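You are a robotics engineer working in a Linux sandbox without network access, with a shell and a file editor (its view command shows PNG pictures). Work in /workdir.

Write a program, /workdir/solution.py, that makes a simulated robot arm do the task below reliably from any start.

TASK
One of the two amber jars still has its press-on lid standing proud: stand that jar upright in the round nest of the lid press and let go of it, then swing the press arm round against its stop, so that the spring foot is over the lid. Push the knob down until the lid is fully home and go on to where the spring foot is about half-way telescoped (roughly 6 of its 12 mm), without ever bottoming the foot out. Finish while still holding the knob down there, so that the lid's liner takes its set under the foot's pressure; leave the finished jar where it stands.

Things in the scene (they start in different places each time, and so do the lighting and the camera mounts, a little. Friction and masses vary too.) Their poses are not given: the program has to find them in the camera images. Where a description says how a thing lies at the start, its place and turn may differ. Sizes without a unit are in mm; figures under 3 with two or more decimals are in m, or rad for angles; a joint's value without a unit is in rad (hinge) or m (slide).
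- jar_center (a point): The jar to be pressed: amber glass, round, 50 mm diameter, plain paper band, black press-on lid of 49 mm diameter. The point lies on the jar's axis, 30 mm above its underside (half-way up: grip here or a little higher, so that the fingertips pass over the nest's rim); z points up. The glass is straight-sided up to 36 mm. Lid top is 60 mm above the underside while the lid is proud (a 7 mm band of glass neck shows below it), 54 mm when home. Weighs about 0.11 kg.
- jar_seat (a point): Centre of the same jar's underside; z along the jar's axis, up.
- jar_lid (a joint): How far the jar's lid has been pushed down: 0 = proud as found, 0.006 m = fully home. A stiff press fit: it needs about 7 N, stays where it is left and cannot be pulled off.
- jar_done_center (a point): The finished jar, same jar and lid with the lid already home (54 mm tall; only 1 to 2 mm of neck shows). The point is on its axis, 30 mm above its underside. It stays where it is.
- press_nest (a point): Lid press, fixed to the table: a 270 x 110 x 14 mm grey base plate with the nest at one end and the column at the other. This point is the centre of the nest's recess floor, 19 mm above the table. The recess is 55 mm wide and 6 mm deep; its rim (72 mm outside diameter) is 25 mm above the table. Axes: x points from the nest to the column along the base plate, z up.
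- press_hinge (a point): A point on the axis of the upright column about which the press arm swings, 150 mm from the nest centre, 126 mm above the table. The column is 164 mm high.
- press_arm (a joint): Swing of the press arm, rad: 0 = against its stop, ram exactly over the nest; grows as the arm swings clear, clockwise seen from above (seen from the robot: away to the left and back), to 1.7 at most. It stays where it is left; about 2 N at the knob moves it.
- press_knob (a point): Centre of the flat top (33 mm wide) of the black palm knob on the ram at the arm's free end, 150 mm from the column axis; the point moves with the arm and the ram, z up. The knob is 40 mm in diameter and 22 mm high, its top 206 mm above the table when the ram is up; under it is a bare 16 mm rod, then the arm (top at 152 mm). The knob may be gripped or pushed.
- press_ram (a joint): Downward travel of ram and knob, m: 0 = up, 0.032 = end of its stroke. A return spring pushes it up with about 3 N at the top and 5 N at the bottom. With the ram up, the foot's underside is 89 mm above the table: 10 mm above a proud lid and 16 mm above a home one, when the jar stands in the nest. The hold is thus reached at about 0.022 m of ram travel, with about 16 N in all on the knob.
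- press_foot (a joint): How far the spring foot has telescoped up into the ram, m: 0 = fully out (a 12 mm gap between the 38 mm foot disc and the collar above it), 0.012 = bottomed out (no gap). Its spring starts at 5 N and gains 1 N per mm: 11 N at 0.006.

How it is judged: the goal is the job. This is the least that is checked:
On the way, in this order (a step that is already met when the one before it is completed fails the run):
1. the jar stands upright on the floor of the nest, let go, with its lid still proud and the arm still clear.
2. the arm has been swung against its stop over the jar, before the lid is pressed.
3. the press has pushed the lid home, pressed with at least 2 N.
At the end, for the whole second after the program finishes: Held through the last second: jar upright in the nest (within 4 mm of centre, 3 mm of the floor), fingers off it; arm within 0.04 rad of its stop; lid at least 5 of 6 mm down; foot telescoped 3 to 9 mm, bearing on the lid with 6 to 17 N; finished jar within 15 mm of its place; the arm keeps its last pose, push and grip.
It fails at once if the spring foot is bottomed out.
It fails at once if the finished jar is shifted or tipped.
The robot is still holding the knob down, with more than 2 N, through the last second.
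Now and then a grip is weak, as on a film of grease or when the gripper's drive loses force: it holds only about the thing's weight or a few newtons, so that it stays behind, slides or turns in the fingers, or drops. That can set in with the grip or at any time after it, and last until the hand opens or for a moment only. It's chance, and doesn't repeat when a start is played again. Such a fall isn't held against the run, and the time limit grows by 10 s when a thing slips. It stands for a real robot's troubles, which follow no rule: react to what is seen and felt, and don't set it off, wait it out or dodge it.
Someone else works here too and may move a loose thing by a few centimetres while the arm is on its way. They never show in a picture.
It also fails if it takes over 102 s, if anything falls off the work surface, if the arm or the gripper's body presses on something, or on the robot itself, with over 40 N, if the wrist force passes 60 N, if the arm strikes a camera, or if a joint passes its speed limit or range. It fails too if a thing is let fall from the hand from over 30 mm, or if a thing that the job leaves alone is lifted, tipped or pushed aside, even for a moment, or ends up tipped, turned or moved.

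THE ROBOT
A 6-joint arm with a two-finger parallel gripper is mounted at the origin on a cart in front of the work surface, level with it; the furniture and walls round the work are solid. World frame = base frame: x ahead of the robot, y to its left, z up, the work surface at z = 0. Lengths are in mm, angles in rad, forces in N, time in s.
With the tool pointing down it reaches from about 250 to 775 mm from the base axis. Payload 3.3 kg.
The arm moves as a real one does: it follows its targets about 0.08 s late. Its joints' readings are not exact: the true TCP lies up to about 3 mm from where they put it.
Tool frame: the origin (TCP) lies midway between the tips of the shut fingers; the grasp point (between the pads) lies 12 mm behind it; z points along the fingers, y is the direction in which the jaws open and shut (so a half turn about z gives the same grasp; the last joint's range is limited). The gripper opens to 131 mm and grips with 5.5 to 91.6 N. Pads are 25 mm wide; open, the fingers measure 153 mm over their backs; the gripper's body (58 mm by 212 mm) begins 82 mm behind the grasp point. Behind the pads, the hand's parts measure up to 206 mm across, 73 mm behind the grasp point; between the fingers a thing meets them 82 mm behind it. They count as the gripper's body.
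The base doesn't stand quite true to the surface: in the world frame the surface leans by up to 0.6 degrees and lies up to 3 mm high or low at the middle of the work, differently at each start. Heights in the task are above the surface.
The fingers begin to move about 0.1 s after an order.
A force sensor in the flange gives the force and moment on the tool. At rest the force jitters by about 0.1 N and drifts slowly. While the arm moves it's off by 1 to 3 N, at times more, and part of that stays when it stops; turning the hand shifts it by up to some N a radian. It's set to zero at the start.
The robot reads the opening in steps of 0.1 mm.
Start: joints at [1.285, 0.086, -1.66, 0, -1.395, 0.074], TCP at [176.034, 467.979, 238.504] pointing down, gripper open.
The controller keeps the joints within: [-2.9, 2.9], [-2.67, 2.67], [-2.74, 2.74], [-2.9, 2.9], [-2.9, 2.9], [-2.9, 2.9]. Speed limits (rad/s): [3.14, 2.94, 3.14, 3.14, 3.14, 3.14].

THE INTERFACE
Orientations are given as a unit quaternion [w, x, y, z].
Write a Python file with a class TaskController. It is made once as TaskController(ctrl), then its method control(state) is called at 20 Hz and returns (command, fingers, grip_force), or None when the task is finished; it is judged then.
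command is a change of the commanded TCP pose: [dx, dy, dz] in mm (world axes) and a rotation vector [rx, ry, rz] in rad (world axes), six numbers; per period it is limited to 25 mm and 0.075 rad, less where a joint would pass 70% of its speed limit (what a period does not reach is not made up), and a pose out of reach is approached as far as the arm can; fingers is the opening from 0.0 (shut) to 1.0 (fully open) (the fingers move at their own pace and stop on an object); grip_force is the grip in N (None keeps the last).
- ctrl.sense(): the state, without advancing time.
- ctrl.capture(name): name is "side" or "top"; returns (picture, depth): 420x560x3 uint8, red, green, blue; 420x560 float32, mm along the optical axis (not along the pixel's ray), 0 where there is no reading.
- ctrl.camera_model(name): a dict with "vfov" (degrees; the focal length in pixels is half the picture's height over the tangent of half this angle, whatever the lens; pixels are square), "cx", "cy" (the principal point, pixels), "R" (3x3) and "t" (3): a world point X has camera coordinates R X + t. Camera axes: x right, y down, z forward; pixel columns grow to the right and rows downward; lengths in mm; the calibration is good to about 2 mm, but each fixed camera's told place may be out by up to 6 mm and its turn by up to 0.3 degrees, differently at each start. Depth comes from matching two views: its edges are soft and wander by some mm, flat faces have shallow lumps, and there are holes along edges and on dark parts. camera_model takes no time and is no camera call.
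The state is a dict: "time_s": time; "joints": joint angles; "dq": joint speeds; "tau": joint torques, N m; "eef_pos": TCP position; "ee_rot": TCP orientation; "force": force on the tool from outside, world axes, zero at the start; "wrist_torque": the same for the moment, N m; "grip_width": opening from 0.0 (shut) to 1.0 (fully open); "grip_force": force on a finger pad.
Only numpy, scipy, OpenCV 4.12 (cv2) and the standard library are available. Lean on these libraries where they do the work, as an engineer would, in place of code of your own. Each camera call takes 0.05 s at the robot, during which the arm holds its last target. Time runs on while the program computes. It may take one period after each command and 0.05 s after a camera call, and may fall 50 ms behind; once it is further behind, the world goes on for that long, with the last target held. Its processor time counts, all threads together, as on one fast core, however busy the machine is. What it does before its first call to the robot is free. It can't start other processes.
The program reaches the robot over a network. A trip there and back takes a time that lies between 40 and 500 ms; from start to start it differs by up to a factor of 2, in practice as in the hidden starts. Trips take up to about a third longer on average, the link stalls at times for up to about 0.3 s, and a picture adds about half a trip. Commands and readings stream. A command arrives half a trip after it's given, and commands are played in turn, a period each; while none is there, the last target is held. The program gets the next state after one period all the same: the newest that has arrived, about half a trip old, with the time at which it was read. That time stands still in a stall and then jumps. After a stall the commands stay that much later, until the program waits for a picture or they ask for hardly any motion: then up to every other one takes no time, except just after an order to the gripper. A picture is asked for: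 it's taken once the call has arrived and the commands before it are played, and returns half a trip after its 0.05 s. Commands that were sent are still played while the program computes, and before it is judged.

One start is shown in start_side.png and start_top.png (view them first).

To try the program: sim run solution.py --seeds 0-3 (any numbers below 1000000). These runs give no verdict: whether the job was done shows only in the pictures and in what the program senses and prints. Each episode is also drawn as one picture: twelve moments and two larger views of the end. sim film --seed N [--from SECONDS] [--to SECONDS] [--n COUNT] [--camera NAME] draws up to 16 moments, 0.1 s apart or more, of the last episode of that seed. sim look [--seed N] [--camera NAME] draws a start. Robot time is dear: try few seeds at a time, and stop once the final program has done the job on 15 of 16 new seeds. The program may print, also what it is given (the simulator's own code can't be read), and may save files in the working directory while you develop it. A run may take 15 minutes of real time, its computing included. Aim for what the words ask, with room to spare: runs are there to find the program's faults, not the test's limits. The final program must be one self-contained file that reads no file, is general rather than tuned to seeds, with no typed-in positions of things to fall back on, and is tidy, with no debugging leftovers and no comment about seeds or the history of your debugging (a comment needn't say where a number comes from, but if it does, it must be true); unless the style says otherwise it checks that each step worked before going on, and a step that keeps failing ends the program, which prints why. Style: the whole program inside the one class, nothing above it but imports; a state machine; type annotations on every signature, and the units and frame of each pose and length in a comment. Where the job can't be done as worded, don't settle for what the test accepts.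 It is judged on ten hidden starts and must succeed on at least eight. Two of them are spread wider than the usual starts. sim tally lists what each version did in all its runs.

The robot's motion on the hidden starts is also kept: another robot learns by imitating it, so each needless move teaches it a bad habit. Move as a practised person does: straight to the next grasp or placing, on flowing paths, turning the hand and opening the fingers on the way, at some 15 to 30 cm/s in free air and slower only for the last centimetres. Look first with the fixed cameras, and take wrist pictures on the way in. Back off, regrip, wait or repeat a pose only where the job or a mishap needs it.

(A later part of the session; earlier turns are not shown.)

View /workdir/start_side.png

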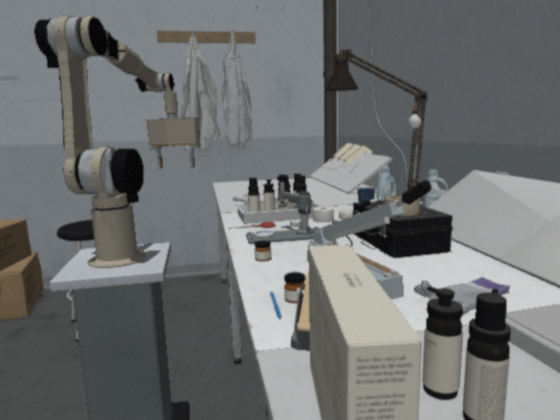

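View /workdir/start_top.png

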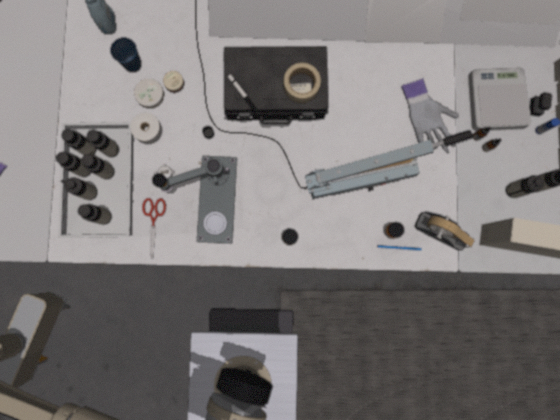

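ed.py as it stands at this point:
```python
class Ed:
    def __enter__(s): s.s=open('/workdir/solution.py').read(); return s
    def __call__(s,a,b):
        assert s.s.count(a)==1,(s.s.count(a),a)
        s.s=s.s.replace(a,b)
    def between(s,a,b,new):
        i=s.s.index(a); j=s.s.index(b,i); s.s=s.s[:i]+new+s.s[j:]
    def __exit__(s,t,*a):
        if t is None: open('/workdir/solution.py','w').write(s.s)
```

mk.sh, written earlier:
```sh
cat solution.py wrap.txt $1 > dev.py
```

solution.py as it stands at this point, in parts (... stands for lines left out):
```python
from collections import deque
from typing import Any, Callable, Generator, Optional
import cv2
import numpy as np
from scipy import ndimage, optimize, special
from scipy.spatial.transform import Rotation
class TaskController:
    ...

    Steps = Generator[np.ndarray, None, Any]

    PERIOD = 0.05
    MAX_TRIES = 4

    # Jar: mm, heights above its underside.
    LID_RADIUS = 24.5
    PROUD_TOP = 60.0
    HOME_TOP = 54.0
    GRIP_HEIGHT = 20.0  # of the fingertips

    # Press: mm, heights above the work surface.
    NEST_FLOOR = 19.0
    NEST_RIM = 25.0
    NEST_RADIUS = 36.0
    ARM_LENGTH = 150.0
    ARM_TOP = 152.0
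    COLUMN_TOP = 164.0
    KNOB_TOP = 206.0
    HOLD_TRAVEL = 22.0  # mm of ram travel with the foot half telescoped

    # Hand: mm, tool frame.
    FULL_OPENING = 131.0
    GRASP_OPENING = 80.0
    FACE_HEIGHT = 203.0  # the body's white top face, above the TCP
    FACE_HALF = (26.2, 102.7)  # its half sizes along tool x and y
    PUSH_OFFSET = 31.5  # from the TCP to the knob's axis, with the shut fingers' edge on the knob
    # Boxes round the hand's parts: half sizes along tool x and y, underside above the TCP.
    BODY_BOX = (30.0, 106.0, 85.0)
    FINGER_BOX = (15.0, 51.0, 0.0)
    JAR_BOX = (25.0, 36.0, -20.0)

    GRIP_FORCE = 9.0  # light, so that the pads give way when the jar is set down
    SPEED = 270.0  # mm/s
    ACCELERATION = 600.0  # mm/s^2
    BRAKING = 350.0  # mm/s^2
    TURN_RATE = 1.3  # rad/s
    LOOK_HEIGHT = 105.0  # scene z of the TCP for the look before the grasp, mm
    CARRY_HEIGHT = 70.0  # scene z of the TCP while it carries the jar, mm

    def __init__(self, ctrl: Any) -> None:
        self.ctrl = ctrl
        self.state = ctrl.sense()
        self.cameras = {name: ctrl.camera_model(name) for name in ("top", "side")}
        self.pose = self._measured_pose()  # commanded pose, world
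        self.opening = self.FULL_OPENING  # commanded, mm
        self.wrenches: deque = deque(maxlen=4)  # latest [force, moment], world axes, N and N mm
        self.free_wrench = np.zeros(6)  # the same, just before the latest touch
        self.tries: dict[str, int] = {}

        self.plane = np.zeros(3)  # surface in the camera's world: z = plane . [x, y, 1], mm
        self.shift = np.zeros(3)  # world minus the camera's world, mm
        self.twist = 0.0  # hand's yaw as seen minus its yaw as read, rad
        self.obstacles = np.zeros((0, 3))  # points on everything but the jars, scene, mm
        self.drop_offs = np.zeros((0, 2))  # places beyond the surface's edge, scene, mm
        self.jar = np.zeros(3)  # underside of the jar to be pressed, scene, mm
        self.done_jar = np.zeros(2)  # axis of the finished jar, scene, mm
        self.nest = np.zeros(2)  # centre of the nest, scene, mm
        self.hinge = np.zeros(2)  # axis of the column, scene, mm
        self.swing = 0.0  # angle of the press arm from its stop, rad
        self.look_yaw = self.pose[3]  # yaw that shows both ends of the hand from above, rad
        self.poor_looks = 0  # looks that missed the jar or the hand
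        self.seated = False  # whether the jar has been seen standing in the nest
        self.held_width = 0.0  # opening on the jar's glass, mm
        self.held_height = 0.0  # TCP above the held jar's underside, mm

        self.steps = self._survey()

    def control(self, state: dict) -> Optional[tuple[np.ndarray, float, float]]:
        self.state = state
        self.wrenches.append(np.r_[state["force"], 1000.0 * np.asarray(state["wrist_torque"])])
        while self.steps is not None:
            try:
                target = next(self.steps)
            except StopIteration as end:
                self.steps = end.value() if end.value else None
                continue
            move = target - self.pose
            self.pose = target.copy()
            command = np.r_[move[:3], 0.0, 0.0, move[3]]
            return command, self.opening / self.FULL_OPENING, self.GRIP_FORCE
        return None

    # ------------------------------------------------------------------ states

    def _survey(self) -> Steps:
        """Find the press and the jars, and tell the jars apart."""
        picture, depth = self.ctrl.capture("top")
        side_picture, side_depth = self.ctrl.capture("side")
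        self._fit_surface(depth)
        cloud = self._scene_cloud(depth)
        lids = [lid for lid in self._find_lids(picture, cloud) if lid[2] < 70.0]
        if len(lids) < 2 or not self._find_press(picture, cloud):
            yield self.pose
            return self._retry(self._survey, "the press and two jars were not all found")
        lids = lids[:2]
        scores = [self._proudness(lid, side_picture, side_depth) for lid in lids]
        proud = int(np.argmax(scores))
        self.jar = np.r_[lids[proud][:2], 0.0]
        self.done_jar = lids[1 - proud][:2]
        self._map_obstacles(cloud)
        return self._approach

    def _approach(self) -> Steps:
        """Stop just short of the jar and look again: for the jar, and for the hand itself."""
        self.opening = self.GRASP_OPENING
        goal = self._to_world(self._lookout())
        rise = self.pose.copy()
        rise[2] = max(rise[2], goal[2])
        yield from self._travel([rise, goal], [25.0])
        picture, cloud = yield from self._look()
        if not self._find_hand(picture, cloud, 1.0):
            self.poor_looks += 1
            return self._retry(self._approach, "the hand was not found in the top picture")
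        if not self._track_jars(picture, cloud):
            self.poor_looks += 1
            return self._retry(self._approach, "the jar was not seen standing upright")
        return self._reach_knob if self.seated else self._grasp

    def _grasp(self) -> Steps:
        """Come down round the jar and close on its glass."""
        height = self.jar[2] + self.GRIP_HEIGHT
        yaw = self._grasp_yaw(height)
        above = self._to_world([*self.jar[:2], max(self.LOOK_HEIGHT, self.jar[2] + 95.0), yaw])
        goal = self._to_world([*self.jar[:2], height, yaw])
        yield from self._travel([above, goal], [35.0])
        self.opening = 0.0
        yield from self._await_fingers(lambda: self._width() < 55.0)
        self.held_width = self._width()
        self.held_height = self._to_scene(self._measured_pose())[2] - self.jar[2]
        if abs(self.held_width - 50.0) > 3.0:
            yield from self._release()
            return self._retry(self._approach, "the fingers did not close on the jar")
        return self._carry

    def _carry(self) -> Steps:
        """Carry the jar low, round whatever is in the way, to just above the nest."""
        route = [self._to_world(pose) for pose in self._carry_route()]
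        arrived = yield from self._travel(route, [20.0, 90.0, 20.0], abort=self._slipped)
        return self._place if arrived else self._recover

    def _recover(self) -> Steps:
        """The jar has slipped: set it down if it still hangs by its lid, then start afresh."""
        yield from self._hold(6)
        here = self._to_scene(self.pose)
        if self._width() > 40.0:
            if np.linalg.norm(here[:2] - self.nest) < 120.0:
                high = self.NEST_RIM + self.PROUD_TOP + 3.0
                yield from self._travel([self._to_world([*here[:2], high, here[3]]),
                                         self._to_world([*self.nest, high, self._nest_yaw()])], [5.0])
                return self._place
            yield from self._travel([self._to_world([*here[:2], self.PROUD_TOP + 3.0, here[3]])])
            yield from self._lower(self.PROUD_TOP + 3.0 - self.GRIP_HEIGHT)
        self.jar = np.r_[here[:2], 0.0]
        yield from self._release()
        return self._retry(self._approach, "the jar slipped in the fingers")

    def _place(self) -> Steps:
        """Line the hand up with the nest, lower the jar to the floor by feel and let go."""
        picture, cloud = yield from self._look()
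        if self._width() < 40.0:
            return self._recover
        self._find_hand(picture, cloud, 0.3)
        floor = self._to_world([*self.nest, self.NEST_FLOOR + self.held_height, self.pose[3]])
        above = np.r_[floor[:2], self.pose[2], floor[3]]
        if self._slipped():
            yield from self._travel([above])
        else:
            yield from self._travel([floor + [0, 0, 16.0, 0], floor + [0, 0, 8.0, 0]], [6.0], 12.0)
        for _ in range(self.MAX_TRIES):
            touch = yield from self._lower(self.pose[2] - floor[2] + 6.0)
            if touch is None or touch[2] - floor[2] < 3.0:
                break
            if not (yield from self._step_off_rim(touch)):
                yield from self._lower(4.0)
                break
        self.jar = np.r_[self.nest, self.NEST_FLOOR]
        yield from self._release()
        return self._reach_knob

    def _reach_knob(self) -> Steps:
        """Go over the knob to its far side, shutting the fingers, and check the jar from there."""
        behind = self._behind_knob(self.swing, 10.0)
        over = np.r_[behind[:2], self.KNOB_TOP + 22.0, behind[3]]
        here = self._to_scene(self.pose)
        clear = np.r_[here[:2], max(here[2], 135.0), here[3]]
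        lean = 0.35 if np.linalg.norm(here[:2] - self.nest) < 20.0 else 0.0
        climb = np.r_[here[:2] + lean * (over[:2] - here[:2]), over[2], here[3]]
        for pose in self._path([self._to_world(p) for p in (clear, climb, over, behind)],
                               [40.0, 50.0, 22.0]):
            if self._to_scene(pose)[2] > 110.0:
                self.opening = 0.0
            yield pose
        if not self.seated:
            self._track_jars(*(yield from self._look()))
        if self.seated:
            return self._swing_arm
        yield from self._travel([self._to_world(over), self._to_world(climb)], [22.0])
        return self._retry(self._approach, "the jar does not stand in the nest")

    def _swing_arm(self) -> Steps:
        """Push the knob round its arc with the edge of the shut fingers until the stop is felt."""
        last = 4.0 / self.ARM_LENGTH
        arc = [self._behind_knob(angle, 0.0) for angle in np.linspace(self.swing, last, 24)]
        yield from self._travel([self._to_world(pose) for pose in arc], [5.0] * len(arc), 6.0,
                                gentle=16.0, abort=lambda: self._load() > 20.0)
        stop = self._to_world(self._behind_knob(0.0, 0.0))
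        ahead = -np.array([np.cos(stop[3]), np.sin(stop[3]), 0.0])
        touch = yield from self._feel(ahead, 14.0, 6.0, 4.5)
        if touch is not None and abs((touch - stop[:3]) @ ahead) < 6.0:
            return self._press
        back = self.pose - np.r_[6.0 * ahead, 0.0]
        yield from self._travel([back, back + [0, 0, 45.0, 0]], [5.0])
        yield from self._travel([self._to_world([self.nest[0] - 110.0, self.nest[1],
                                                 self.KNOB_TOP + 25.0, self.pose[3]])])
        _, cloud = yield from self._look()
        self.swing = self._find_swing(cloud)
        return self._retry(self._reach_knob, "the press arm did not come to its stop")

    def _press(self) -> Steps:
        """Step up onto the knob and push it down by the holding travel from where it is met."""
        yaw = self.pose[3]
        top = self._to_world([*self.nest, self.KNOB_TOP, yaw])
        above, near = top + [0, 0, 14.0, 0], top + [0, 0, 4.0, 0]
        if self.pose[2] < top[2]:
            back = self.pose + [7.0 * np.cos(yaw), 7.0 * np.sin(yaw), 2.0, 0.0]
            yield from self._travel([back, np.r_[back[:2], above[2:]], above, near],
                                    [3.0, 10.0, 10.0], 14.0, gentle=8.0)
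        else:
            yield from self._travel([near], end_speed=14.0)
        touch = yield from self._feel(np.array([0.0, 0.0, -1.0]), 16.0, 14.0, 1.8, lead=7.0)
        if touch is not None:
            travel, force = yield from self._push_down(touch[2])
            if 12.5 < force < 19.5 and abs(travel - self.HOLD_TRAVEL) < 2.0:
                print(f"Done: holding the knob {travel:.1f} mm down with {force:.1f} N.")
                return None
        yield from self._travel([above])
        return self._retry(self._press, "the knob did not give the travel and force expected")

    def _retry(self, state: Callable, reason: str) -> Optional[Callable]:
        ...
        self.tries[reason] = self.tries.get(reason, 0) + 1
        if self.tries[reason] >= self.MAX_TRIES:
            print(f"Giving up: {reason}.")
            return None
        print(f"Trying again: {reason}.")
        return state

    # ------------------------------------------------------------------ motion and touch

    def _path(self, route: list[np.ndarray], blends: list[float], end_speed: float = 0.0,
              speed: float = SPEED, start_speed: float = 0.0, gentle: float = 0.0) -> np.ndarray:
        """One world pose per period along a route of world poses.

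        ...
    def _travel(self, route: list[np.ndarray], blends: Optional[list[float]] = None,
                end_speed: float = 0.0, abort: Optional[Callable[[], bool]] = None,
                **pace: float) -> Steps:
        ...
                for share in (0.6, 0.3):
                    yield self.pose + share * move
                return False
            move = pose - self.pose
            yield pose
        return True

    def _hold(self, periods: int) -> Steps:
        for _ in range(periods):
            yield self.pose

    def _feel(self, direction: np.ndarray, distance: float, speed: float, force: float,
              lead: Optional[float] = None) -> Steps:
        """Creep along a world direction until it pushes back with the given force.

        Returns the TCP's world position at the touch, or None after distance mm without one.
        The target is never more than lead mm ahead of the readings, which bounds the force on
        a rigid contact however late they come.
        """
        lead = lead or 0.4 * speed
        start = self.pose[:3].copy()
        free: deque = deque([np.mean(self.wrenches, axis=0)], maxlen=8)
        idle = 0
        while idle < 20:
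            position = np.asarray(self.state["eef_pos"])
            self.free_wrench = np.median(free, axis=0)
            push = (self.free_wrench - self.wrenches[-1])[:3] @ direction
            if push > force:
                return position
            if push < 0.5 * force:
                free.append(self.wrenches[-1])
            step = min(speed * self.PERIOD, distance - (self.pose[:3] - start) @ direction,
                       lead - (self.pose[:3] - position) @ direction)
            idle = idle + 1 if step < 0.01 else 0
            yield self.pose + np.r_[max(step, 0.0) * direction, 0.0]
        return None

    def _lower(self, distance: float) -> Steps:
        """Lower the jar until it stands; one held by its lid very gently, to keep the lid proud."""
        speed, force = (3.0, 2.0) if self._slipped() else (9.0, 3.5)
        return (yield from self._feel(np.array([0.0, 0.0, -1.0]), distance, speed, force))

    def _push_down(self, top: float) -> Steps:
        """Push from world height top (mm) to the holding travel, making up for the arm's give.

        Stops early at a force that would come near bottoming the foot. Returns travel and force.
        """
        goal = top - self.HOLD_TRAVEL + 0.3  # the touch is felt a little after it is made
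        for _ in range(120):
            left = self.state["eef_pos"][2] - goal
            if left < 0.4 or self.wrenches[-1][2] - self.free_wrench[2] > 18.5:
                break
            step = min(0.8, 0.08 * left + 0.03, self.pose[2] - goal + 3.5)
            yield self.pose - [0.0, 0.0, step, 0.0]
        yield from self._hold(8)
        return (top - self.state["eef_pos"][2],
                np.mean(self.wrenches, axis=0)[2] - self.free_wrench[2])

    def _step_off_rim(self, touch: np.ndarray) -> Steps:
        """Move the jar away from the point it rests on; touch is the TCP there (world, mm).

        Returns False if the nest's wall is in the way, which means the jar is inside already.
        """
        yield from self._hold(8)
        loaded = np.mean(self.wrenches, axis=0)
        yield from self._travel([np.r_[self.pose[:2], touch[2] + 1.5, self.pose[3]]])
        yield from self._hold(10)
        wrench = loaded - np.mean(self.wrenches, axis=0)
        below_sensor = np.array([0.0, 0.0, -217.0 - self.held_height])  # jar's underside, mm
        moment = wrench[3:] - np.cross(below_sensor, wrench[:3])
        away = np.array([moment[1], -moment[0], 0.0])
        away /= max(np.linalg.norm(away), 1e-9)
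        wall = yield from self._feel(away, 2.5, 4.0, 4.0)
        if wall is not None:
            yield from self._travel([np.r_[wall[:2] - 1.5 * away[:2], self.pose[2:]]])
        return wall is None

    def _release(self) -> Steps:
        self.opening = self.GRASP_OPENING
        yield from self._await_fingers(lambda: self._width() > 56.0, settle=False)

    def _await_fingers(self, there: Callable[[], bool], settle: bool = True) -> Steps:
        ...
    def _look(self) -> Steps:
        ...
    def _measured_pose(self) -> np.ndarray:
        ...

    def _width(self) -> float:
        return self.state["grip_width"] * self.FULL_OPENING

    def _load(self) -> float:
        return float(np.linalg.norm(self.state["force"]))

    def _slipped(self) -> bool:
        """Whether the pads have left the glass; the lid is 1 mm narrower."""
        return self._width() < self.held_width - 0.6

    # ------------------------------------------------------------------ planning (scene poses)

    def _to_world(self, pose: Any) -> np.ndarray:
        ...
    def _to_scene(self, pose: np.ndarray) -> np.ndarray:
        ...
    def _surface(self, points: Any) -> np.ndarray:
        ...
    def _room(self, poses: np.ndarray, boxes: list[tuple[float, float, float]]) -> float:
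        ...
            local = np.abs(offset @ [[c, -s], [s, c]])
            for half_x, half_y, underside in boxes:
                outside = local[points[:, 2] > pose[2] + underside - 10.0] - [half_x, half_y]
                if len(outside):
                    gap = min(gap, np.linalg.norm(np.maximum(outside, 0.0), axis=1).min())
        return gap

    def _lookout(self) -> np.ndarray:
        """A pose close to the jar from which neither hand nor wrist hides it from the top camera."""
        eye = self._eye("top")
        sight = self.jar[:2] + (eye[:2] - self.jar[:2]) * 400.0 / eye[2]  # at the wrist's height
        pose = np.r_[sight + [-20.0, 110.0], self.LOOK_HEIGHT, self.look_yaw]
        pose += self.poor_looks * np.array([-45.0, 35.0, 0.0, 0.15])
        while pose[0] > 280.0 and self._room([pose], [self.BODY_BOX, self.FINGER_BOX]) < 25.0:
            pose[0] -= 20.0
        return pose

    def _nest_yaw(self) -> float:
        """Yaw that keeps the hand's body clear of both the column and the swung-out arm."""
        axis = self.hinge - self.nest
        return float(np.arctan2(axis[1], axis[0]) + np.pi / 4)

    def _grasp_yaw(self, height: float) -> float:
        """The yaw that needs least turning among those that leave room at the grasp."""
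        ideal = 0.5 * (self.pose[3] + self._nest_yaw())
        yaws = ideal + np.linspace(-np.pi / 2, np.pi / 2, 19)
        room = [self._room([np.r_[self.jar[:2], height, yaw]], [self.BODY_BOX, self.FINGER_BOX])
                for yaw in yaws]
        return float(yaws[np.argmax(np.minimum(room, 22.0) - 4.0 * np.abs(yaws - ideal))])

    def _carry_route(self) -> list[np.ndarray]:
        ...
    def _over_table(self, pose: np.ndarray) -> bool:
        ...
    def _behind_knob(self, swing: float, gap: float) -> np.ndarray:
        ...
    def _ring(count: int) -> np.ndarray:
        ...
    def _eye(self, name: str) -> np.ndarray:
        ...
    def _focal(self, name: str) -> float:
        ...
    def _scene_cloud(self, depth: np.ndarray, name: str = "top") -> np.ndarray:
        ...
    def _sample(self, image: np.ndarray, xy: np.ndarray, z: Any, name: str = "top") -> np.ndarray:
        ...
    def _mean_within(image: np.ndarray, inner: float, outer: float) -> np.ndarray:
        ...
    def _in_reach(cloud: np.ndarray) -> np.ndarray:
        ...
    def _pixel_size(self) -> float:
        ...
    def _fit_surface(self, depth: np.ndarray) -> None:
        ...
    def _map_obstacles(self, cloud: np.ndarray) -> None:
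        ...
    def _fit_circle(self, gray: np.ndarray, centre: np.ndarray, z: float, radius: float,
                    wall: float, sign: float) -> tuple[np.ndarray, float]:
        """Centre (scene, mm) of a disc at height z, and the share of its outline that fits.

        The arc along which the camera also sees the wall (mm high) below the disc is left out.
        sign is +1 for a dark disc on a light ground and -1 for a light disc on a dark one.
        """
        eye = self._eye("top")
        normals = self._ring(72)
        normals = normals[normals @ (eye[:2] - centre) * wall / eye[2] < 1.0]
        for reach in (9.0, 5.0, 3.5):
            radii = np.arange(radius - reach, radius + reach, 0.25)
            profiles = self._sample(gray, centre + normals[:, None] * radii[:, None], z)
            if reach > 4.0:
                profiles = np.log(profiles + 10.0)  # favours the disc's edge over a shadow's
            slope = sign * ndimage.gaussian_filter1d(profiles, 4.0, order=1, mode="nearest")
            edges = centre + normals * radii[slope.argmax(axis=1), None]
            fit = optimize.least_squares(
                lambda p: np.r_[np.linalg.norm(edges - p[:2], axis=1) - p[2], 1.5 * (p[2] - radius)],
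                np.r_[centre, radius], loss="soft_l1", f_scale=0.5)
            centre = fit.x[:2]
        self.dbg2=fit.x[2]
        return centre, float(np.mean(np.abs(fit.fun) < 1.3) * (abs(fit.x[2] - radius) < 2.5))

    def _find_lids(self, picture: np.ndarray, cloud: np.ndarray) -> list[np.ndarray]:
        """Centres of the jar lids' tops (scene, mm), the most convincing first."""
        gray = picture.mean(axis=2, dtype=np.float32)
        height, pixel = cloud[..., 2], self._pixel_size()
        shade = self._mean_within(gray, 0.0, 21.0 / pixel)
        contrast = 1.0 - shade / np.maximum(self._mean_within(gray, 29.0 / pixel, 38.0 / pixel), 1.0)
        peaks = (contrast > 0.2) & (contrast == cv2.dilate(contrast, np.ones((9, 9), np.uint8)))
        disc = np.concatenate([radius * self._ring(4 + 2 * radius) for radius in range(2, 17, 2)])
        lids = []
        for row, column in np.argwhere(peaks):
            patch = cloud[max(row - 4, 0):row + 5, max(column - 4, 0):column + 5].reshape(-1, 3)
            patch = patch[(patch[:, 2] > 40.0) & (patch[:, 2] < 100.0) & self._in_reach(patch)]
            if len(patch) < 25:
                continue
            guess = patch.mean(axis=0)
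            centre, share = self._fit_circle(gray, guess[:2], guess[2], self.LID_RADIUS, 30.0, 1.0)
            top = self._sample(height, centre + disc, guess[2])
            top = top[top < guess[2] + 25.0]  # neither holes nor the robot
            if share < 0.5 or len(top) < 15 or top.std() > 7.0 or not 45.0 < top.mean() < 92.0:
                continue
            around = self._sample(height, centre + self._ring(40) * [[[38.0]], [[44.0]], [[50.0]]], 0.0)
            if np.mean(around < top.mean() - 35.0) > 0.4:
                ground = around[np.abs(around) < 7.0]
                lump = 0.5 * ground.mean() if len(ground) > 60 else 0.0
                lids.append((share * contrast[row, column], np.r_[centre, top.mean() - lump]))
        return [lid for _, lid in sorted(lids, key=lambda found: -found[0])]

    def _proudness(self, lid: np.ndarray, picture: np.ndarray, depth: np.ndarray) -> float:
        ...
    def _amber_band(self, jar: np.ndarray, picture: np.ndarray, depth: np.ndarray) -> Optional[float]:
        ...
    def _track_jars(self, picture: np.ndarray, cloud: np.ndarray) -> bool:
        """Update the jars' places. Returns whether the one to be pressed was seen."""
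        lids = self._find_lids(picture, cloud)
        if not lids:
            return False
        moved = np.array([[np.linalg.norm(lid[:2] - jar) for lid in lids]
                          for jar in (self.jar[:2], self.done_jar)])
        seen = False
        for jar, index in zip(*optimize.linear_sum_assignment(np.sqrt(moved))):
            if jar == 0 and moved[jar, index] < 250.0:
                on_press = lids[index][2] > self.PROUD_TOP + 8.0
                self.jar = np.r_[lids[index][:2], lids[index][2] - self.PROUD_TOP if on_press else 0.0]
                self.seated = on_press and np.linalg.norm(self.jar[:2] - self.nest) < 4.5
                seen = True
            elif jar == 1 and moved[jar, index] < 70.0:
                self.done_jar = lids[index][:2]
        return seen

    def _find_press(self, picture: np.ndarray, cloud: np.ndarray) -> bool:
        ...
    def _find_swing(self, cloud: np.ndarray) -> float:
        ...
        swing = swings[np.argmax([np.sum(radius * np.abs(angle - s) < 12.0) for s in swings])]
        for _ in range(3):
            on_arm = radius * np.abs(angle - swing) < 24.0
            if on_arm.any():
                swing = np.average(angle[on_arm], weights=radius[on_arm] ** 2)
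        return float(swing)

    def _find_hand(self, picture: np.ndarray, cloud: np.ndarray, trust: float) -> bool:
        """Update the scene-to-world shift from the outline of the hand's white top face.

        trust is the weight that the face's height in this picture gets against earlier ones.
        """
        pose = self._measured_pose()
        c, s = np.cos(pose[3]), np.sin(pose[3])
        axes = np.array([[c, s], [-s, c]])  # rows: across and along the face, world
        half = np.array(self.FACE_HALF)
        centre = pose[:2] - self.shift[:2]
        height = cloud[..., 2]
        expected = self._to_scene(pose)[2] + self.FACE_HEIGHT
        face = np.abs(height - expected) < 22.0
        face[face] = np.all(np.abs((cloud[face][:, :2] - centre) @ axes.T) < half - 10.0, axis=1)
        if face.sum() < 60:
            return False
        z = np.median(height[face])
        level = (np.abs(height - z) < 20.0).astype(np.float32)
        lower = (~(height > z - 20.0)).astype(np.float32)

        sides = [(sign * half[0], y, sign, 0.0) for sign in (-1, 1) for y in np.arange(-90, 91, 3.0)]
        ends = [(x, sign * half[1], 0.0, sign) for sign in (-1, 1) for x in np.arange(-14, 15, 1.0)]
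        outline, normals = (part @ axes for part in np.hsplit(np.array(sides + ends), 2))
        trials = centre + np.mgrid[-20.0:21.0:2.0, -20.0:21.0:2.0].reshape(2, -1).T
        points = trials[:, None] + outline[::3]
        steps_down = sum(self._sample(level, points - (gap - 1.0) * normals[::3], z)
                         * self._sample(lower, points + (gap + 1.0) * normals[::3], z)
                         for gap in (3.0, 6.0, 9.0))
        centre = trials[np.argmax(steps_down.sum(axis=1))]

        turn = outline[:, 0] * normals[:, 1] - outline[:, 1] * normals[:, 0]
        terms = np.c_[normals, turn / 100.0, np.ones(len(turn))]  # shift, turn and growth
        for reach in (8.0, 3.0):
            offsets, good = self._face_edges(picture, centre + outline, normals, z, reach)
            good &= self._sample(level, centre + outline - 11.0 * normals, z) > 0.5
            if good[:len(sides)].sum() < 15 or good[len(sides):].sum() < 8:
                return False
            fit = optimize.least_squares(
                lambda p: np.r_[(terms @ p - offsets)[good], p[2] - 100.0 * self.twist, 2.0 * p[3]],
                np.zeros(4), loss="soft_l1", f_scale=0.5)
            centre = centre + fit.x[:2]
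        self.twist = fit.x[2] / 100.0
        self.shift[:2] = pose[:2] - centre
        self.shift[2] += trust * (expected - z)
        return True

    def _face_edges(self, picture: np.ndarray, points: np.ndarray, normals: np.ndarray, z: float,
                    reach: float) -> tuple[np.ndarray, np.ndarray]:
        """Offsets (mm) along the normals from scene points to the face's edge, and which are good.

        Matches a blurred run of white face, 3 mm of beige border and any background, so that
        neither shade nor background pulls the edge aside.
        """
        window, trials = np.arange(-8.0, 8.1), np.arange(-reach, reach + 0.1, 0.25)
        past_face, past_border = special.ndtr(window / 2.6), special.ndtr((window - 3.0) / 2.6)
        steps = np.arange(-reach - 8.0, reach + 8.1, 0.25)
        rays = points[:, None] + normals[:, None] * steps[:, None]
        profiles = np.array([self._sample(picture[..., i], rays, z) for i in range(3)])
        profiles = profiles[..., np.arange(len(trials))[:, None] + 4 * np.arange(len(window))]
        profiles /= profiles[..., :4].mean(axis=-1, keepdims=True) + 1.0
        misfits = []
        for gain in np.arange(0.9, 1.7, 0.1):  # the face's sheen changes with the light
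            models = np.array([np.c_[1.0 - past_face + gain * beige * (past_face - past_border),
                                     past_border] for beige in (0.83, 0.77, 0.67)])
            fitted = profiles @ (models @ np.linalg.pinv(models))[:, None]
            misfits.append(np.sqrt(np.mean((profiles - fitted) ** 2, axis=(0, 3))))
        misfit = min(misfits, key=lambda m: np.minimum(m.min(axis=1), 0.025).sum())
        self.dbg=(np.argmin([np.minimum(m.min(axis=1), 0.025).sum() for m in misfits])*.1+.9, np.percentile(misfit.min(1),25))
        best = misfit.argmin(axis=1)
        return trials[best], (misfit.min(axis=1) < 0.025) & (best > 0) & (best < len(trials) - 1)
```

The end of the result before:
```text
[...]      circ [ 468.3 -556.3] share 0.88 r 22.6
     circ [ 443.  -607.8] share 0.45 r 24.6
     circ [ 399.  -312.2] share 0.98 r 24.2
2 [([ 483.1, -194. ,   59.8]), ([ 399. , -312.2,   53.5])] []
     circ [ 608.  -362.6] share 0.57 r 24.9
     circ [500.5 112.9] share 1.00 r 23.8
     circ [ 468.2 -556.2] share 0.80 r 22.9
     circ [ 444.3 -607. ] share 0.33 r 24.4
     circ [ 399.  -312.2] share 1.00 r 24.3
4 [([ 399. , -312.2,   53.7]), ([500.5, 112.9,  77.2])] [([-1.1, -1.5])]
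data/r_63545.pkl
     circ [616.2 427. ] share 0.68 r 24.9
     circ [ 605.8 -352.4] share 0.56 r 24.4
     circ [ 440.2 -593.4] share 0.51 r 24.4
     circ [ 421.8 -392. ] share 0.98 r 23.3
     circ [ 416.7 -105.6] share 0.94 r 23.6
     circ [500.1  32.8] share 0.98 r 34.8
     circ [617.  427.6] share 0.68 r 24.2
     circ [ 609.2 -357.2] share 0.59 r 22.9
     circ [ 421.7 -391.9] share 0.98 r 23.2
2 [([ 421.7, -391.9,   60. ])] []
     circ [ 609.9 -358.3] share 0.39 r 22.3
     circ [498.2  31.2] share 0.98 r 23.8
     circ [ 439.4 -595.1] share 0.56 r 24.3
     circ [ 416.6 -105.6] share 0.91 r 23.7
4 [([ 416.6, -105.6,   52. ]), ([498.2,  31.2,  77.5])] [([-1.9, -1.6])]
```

```bash
cd /workdir; python3 - <<'E'
from ed import Ed
with Ed() as r:
    r("        self.dbg2=fit.x[2]\n","")
    r.between("        self.dbg=(","        best = misfit","")
    r("LID_RADIUS = 24.5","LID_RADIUS = 23.7  # as it appears from above")
    r("NEST_RADIUS = 36.0","NEST_RADIUS = 34.6  # as it appears from above")
    r("FACE_HEIGHT = 203.0","FACE_HEIGHT = 204.4")
    r("(26.2, 102.7)","(26.0, 101.8)")
    r("PUSH_OFFSET = 31.5","PUSH_OFFSET = 32.0")
    r("    GRASP_OPENING = 80.0\n","    GRASP_OPENING = 80.0\n    RELEASE_OPENING = 70.0\n    ON_GLASS = 48.75  # least opening with the pads on the glass; the lid is 1 mm narrower\n")
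    r("LOOK_HEIGHT = 105.0","LOOK_HEIGHT = 86.0")
    r("if share < 0.5 or len(top)","if share < 0.65 or len(top)")
    r("if lid[2] < 70.0]","if 47.0 < lid[2] < 67.0]")
    r("        self.held_width = 0.0  # opening on the jar's glass, mm\n","")
    r("        self.free_wrench = np.zeros(6)  # the same, just before the latest touch\n","        self.pad_forces: deque = deque(maxlen=4)  # latest, N\n")
    r("        while self.steps is not None:\n","        self.pad_forces.append(state[\"grip_force\"])\n        while self.steps is not None:\n")
    r.between("    def _approach(self)","    def _swing_arm",'''    def _approach(self) -> Steps:
        """Stop just short of the jar and look again: for the jar, and for the hand itself."""
        rise = self._to_scene(self.pose)
        rise[2] = max(rise[2], self.LOOK_HEIGHT + self.jar[2])
        yield from self._depart([rise, self._lookout(rise)], [20.0], self.GRASP_OPENING, 65.0)
        picture, cloud = yield from self._look()
        if not self._find_hand(picture, cloud, 1.0, 1.0):
            self.poor_looks += 1
            return self._retry(self._approach, "the hand was not found in the top picture")
        if not self._track_jars(picture, cloud):
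            self.poor_looks += 1
            return self._retry(self._approach, "the jar was not seen standing upright")
        self.poor_looks = 0
        return self._reach_knob if self.seated else self._grasp

    def _grasp(self) -> Steps:
        """Come down round the jar and close on its glass."""
        height = self.jar[2] + self.GRIP_HEIGHT
        yaw = self._grasp_yaw(height)
        above = self._to_world([*self.jar[:2], self.jar[2] + self.LOOK_HEIGHT, yaw])
        yield from self._travel([above, self._to_world([*self.jar[:2], height, yaw])], [28.0])
        self.opening = 0.0
        yield from self._await_fingers(lambda: self._width() < 55.0)
        self.held_height = self._to_scene(self._measured_pose())[2] - self.jar[2]
        if not self.ON_GLASS < self._width() < 52.0:
            yield from self._release()
            return self._retry(self._approach, "the fingers did not close on the jar")
        return self._carry

    def _carry(self) -> Steps:
        """Carry the jar low, round whatever is in the way, to just above the nest."""
        route = [self._to_world(pose) for pose in self._carry_route()]
        arrived = yield from self._travel(route, [20.0, 90.0, 20.0], abort=self._grip_failing)
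        return self._place if arrived else self._recover

    def _recover(self) -> Steps:
        """The grip is failing: set the jar down if it is still there, then start afresh."""
        self.jar = np.r_[self._to_scene(self._measured_pose())[:2], 0.0]
        yield from self._hold(6)
        if self._width() > 40.0:
            x, y, _, yaw = self._to_scene(self.pose)
            hanging = self.PROUD_TOP + 3.0  # TCP height that clears a jar held by the lid's very top
            if np.linalg.norm(self.nest - [x, y]) < 120.0:
                z = self.NEST_RIM + hanging
                yield from self._travel([self._to_world([x, y, z, yaw]),
                                         self._to_world([*self.nest, z, self._nest_yaw()])], [5.0])
                return self._place
            z = min(hanging, self._to_scene(self.pose)[2])
            yield from self._travel([self._to_world([x, y, z, yaw])])
            yield from self._lower(z - self.GRIP_HEIGHT)
            yield from self._release()
            self.jar = np.array([x, y, 0.0])
        return self._retry(self._approach, "the jar slipped in the fingers")

    def _place(self) -> Steps:
        """Line the hand up with the nest, lower the jar to the floor by feel and let go."""
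        picture, cloud = yield from self._look()
        if self._width() < 40.0:
            return self._recover
        self._find_hand(picture, cloud, 0.8, 0.3)
        floor = self._to_world([*self.nest, self.NEST_FLOOR + self.held_height, self.pose[3]])
        if self._width() < self.ON_GLASS:
            yield from self._travel([np.r_[floor[:2], self.pose[2:]]])
        else:
            yield from self._travel([floor + [0, 0, 17.0, 0], floor + [0, 0, 8.0, 0]], [6.0], 10.0)
        for _ in range(self.MAX_TRIES):
            touch = yield from self._lower(self.pose[2] - floor[2] + 7.0)
            if touch is None or touch[2] - floor[2] < 4.0:
                break
            if not (yield from self._step_off_rim(touch)):
                yield from self._lower(7.0)
                break
        else:
            yield from self._lower(12.0)
        self.jar = np.r_[self.nest, self.NEST_FLOOR]
        yield from self._release()
        return self._reach_knob

    def _reach_knob(self) -> Steps:
        """Go over the knob to its far side, shutting the fingers, and check the jar from there."""
        behind = self._behind_knob(self.swing, 10.0)
        over = np.r_[behind[:2], self.KNOB_TOP + 22.0, behind[3]]
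        here = self._to_scene(self.pose)
        clear = np.r_[here[:2], max(here[2], 135.0), here[3]]
        lean = 0.35 if np.linalg.norm(here[:2] - self.nest) < 20.0 else 0.0
        climb = np.r_[here[:2] + lean * (over[:2] - here[:2]), over[2], here[3]]
        yield from self._depart([clear, climb, over, behind], [40.0, 50.0, 22.0], 0.0, 110.0)
        if not self.seated:
            self._track_jars(*(yield from self._look()))
        if self.seated:
            return self._swing_arm
        lookout = self._lookout(over, descend=False)
        yield from self._travel([self._to_world(over), self._to_world(lookout)], [22.0])
        return self._retry(self._approach, "the jar does not stand in the nest")

''')
    r("""        lookout = self._lookout(over, descend=False)
        yield from self._travel([self._to_world(over), self._to_world(lookout)], [22.0])
""","""        back = np.r_[self.nest - [80.0, 0.0], over[2], self.look_yaw]
        yield from self._travel([self._to_world(over), self._to_world(back)], [22.0])
""")
    r("14.0, 6.0, 4.5)","14.0, 6.0, 5.0)")
    r("near = top + [0, 0, 14.0, 0], top + [0, 0, 4.0, 0]","near = top + [0, 0, 14.0, 0], top + [0, 0, 5.0, 0]")
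    r("[3.0, 10.0, 10.0], 14.0, gentle=8.0)","[3.0, 10.0, 10.0], 16.0, gentle=8.0)")
    r("end_speed=14.0","end_speed=16.0")
    r.between("        touch = yield from self._feel(np.array([0.0, 0.0, -1.0]), 16.0","        yield from self._travel([above])",'''        travel, force = yield from self._push_down(top[2])
        if 13.0 < force < 19.5 and abs(travel - self.HOLD_TRAVEL) < 2.0:
            print(f"Done: holding the knob {travel:.1f} mm down with {force:.1f} N.")
            return None
''')
    r.between("    def _push_down","    def _step_off_rim",'''    def _push_down(self, expected: float) -> Steps:
        """Push the knob, expected at this world height (mm), down by the holding travel.

        The knob's true height is where the force steps up by the return spring's preload. The
        travel is taken from the readings, as the arm gives under load, and the push stops early
        at a force that would come near bottoming the foot. Returns the travel and the force.
        """
        tops = expected + np.arange(-8.0, 8.0, 0.1)
        top, free, trace = expected, 0.0, []
        for _ in range(160):
            z, force = self.state["eef_pos"][2], self.state["force"][2]
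            if top - z < 7.0:
                trace.append((z, force))
                heights, forces = np.array(trace).T
                rest = forces - 3.4 * (heights < tops[:, None])
                best = np.argmin(rest.var(axis=1) * len(trace) + 0.02 * (tops - expected) ** 2)
                top, free = tops[best], rest[best].mean()
            goal = top - self.HOLD_TRAVEL
            if z - goal < 0.4 or force - free > 18.5:
                break
            step = min(0.8, 0.08 * (z - goal) + 0.03, self.pose[2] - goal + 3.5)
            yield self.pose - [0.0, 0.0, step, 0.0]
        yield from self._hold(8)
        return top - self.state["eef_pos"][2], np.mean(self.wrenches, axis=0)[2] - free

''')
    r.between("    def _feel(","    def _push_down",'''    def _feel(self, direction: np.ndarray, distance: float, speed: float, force: float) -> Steps:
        """Creep along a world direction until it pushes back with the given force.

        Returns the TCP's world position at the touch, or None after distance mm without one.
        The target is never far ahead of the readings, which bounds the force on a rigid contact
        however late they come.
        """
        lead = 0.6 + 0.3 * speed
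        start = self.pose[:3].copy()
        free: deque = deque([np.mean(self.wrenches, axis=0)], maxlen=8)
        idle = 0
        while idle < 20:
            position = np.asarray(self.state["eef_pos"])
            push = (np.median(free, axis=0) - self.wrenches[-1])[:3] @ direction
            if push > force:
                return position
            if push < 0.5 * force:
                free.append(self.wrenches[-1])
            step = min(speed * self.PERIOD, distance - (self.pose[:3] - start) @ direction,
                       lead - (self.pose[:3] - position) @ direction)
            idle = idle + 1 if step < 0.01 else 0
            yield self.pose + np.r_[max(step, 0.0) * direction, 0.0]
        return None

    def _lower(self, distance: float) -> Steps:
        """Lower the jar until it stands; one held by its lid very gently, to keep the lid proud."""
        speed, force = (10.0, 3.5) if self._width() > self.ON_GLASS else (4.0, 2.5)
        return (yield from self._feel(np.array([0.0, 0.0, -1.0]), distance, speed, force))

''')
    r("touch[2] + 1.5,","touch[2] + 3.5,")
    r("    def _hold(self",'''    def _depart(self, route: list[np.ndarray], blends: list[float], opening: float,
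                height: float) -> Steps:
        """Follow a route of scene poses, setting the opening (mm) once above a scene height."""
        for pose in self._path([self._to_world(pose) for pose in route], blends):
            if self._to_scene(pose)[2] > height:
                self.opening = opening
            yield pose

    def _hold(self''')
    r("""        self.opening = self.GRASP_OPENING
        yield from self._await""","""        self.opening = self.RELEASE_OPENING
        yield from self._await""")
    r.between("    def _slipped","    # ---------",'''    def _grip_failing(self) -> bool:
        """Whether the pads have slid off the glass or stopped pressing on it."""
        return self._width() < self.ON_GLASS or max(self.pad_forces) < 0.3 * self.GRIP_FORCE

''')
    r.between("    def _lookout","    def _nest_yaw",'''    def _lookout(self, start: np.ndarray) -> np.ndarray:
        """The pose beside the jar, with room on the way from start, that just leaves it in view."""
        eye = self._eye("top")
        sight = self.jar[:2] + (eye[:2] - self.jar[:2]) * 350.0 / eye[2]  # at the wrist's height
        pose = np.r_[sight + [-10.0, 62.0], self.LOOK_HEIGHT + self.jar[2], self.look_yaw]
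        pose += self.poor_looks * np.array([-30.0, 50.0, 10.0, 0.1])
        while pose[0] > 280.0 and self._room(np.linspace(pose, 0.6 * pose + 0.4 * start, 5),
                                             [self.BODY_BOX, self.FINGER_BOX]) < 20.0:
            pose[0] -= 15.0
        return pose

''')
    r("np.linspace(-np.pi / 2, np.pi / 2, 19)","np.radians(np.arange(-120.0, 60.0, 10.0))  # within the last joint's range")
    r("""cloud: np.ndarray, trust: float) -> bool:""","""cloud: np.ndarray, trust_xy: float,
                   trust_z: float) -> bool:""")
    r("trust is the weight that the face's height in this picture gets against earlier ones.","The trusts are the weights that this picture gets against earlier ones.")
    r("self.shift[:2] = pose[:2] - centre","self.shift[:2] += trust_xy * (pose[:2] - centre - self.shift[:2])")
    r("+= trust * (","+= trust_z * (")
    r("""lids[index][2] - self.PROUD_TOP if on_press else 0.0]""","""self.NEST_FLOOR if on_press else 0.0]""")
s=open('wrap.txt').read()
s+='''    def _push_down(s,e):
        r=yield from super()._push_down(e); print('   knob above expected %.1f'%(s.state['eef_pos'][2]+r[0]-e)); return r
    def _lookout(s,*a):
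        r=super()._lookout(*a); print('   lookout rel',r[:3]-s.jar); return r
    def _carry_route(s):
        r=super()._carry_route(); print('   route',np.array(r).ravel()); return r
'''
open('wrap.txt','w').write(s)
E
sh mk.sh; sim run dev.py --seeds 2,5-7 || sim run dev.py --seeds 5-7
```

```text
seed 2: ran (24.05 s, 0.48 s of it while the program computed)
  peaks (forces smoothed over 0.04 s; joint_speed as a share of its limit): {'wrist_N': 18.61, 'joint_speed': 0.43}; upsets: ['jar was moved 19 mm at 3.9 s']
  printed:
       lookout rel [-29.9 129.5  86. ]
    0.0 _approach shift [ 0.   0.  -7.1] jar [ 443.4 -389.9    0. ] w 131.0
       track True [17.4 -8.5  0. ]
    4.3 _grasp shift [-7.3 -3.3 -3.9] jar [ 460.8 -398.4    0. ] w 80.0
       route [ 460.8 -398.4   70.     0.9  367.4 -166.4   70.     0.8  476.7  159.3   70.     0.6]
    6.8 _carry shift [-7.3 -3.3 -3.9] jar [ 460.8 -398.4    0. ] w 49.3
    9.9 _place shift [-7.3 -3.3 -3.9] jar [ 460.8 -398.4    0. ] w 49.3
       touch [ 0.  0. -1.] above floor -1.8
    12.5 _reach_knob shift [-6.1 -2.8 -4.3] jar [476.7 159.3  19. ] w 60.4
       track True [1.1 0.3 0. ]
    14.8 _swing_arm shift [-6.1 -2.8 -4.3] jar [477.8 159.6  19. ] w 0.5
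       stop beyond expected 3.3
    18.8 _press shift [-6.1 -2.8 -4.3] jar [477.8 159.6  19. ] w 0.5
       knob above expected -3.4
    Done: holding the knob 23.1 mm down with 16.7 N.
    22.6 end shift [-6.1 -2.8 -4.3] jar [477.8 159.6  19. ] w 0.5
    tag 51938 nest [476.7 159.3] done [ 476.3 -169.6] swing 1.32
seed 5: ran (21.42 s, 0.42 s of it while the program computed)
  peaks (forces smoothed over 0.04 s; joint_speed as a share of its limit): {'wrist_N': 19.51, 'joint_speed': 0.46}
  printed:
       lookout rel [-32.1 101.6  86. ]
    0.0 _approach shift [0.  0.  2.8] jar [ 446.3 -259.4    0. ] w 131.0
       track True [0.2 0.  0. ]
    4.0 _grasp shift [-0.5 -1.6  4.7] jar [ 446.5 -259.3    0. ] w 80.0
       route [ 446.5 -259.3   70.     0.9  450.7 -211.2   70.     0.9  474.8   61.9   70.     0.7]
    6.1 _carry shift [-0.5 -1.6  4.7] jar [ 446.5 -259.3    0. ] w 49.3
    8.2 _place shift [-0.5 -1.6  4.7] jar [ 446.5 -259.3    0. ] w 49.3
       touch [ 0.  0. -1.] above floor -0.2
    10.7 _reach_knob shift [-0.3 -2.7  4.3] jar [474.8  61.9  19. ] w 61.9
       track True [ 1.6 -0.8  0. ]
    12.9 _swing_arm shift [-0.3 -2.7  4.3] jar [476.4  61.1  19. ] w 0.5
       stop beyond expected 0.1
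    16.1 _press shift [-0.3 -2.7  4.3] jar [476.4  61.1  19. ] w 0.5
       knob above expected -1.9
    Done: holding the knob 22.0 mm down with 16.1 N.
    20.0 end shift [-0.3 -2.7  4.3] jar [476.4  61.1  19. ] w 0.5
    tag 61329 nest [474.8  61.9] done [ 449.7 -340.2] swing 1.13
seed 6: ran (22.39 s, 0.39 s of it while the program computed)
  peaks (forces smoothed over 0.04 s; joint_speed as a share of its limit): {'wrist_N': 18.94, 'joint_speed': 0.48}
  printed:
       lookout rel [-42.7 121.   86. ]
    0.0 _approach shift [ 0.   0.  -4.1] jar [ 514.2 -356.4    0. ] w 131.0
       track True [0. 0. 0.]
    4.1 _grasp shift [-4.1  1.6 -1.5] jar [ 514.2 -356.3    0. ] w 80.0
       route [ 514.2 -356.3  105.     1.   472.  -115.6  105.     0.8  450.     9.6  105.     0.7  450.     9.6   70.     0.7]
    6.4 _carry shift [-4.1  1.6 -1.5] jar [ 514.2 -356.3    0. ] w 49.2
    9.0 _place shift [-4.1  1.6 -1.5] jar [ 514.2 -356.3    0. ] w 49.2
       touch [ 0.  0. -1.] above floor 0.1
    11.3 _reach_knob shift [-3.4  0.7 -1.7] jar [450.    9.6  19. ] w 61.9
       track True [-0.  -1.2  0. ]
    13.7 _swing_arm shift [-3.4  0.7 -1.7] jar [450.    8.4  19. ] w 0.5
       stop beyond expected -0.6
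    17.2 _press shift [-3.4  0.7 -1.7] jar [450.    8.4  19. ] w 0.5
       knob above expected -0.1
    Done: holding the knob 22.4 mm down with 15.9 N.
    21.0 end shift [-3.4  0.7 -1.7] jar [450.    8.4  19. ] w 0.5
    tag 90654 nest [450.    9.6] done [ 429.9 -123.1] swing 1.47
seed 7: ran (21.53 s, 0.48 s of it while the program computed)
  peaks (forces smoothed over 0.04 s; joint_speed as a share of its limit): {'wrist_N': 19.34, 'joint_speed': 0.47}
  printed:
       lookout rel [-28.4 111.6  86. ]
    0.0 _approach shift [ 0.   0.  -3.2] jar [ 445.4 -289.5    0. ] w 131.0
       track True [-0.   0.1  0. ]
    3.9 _grasp shift [-4.  -0.6  1.5] jar [ 445.4 -289.4    0. ] w 80.0
       route [ 445.4 -289.4  105.     0.9  450.3 -190.4  105.     0.8  460.6   13.4  105.     0.7  460.6   13.4   70.     0.7]
    6.0 _carry shift [-4.  -0.6  1.5] jar [ 445.4 -289.4    0. ] w 49.6
    8.4 _place shift [-4.  -0.6  1.5] jar [ 445.4 -289.4    0. ] w 49.2
       touch [ 0.  0. -1.] above floor 1.8
    10.4 _reach_knob shift [-2.8 -2.7  1.2] jar [460.6  13.4  19. ] w 63.2
       track True [ 0.4 -2.1  0. ]
    12.6 _swing_arm shift [-2.8 -2.7  1.2] jar [460.9  11.3  19. ] w 0.5
       stop beyond expected 0.5
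    16.1 _press shift [-2.8 -2.7  1.2] jar [460.9  11.3  19. ] w 0.5
       knob above expected -2.3
    Done: holding the knob 21.8 mm down with 15.3 N.
    20.1 end shift [-2.8 -2.7  1.2] jar [460.9  11.3  19. ] w 0.5
    tag 86033 nest [460.6  13.4] done [ 469.7 -191.2] swing 1.21
seed 2 drawn, picture: /workdir/pics/film_18_2.png
seed 5 drawn, picture: /workdir/pics/film_18_5.png
seed 6 drawn, picture: /workdir/pics/film_18_6.png
seed 7 drawn, picture: /workdir/pics/film_18_7.png
4 run
```

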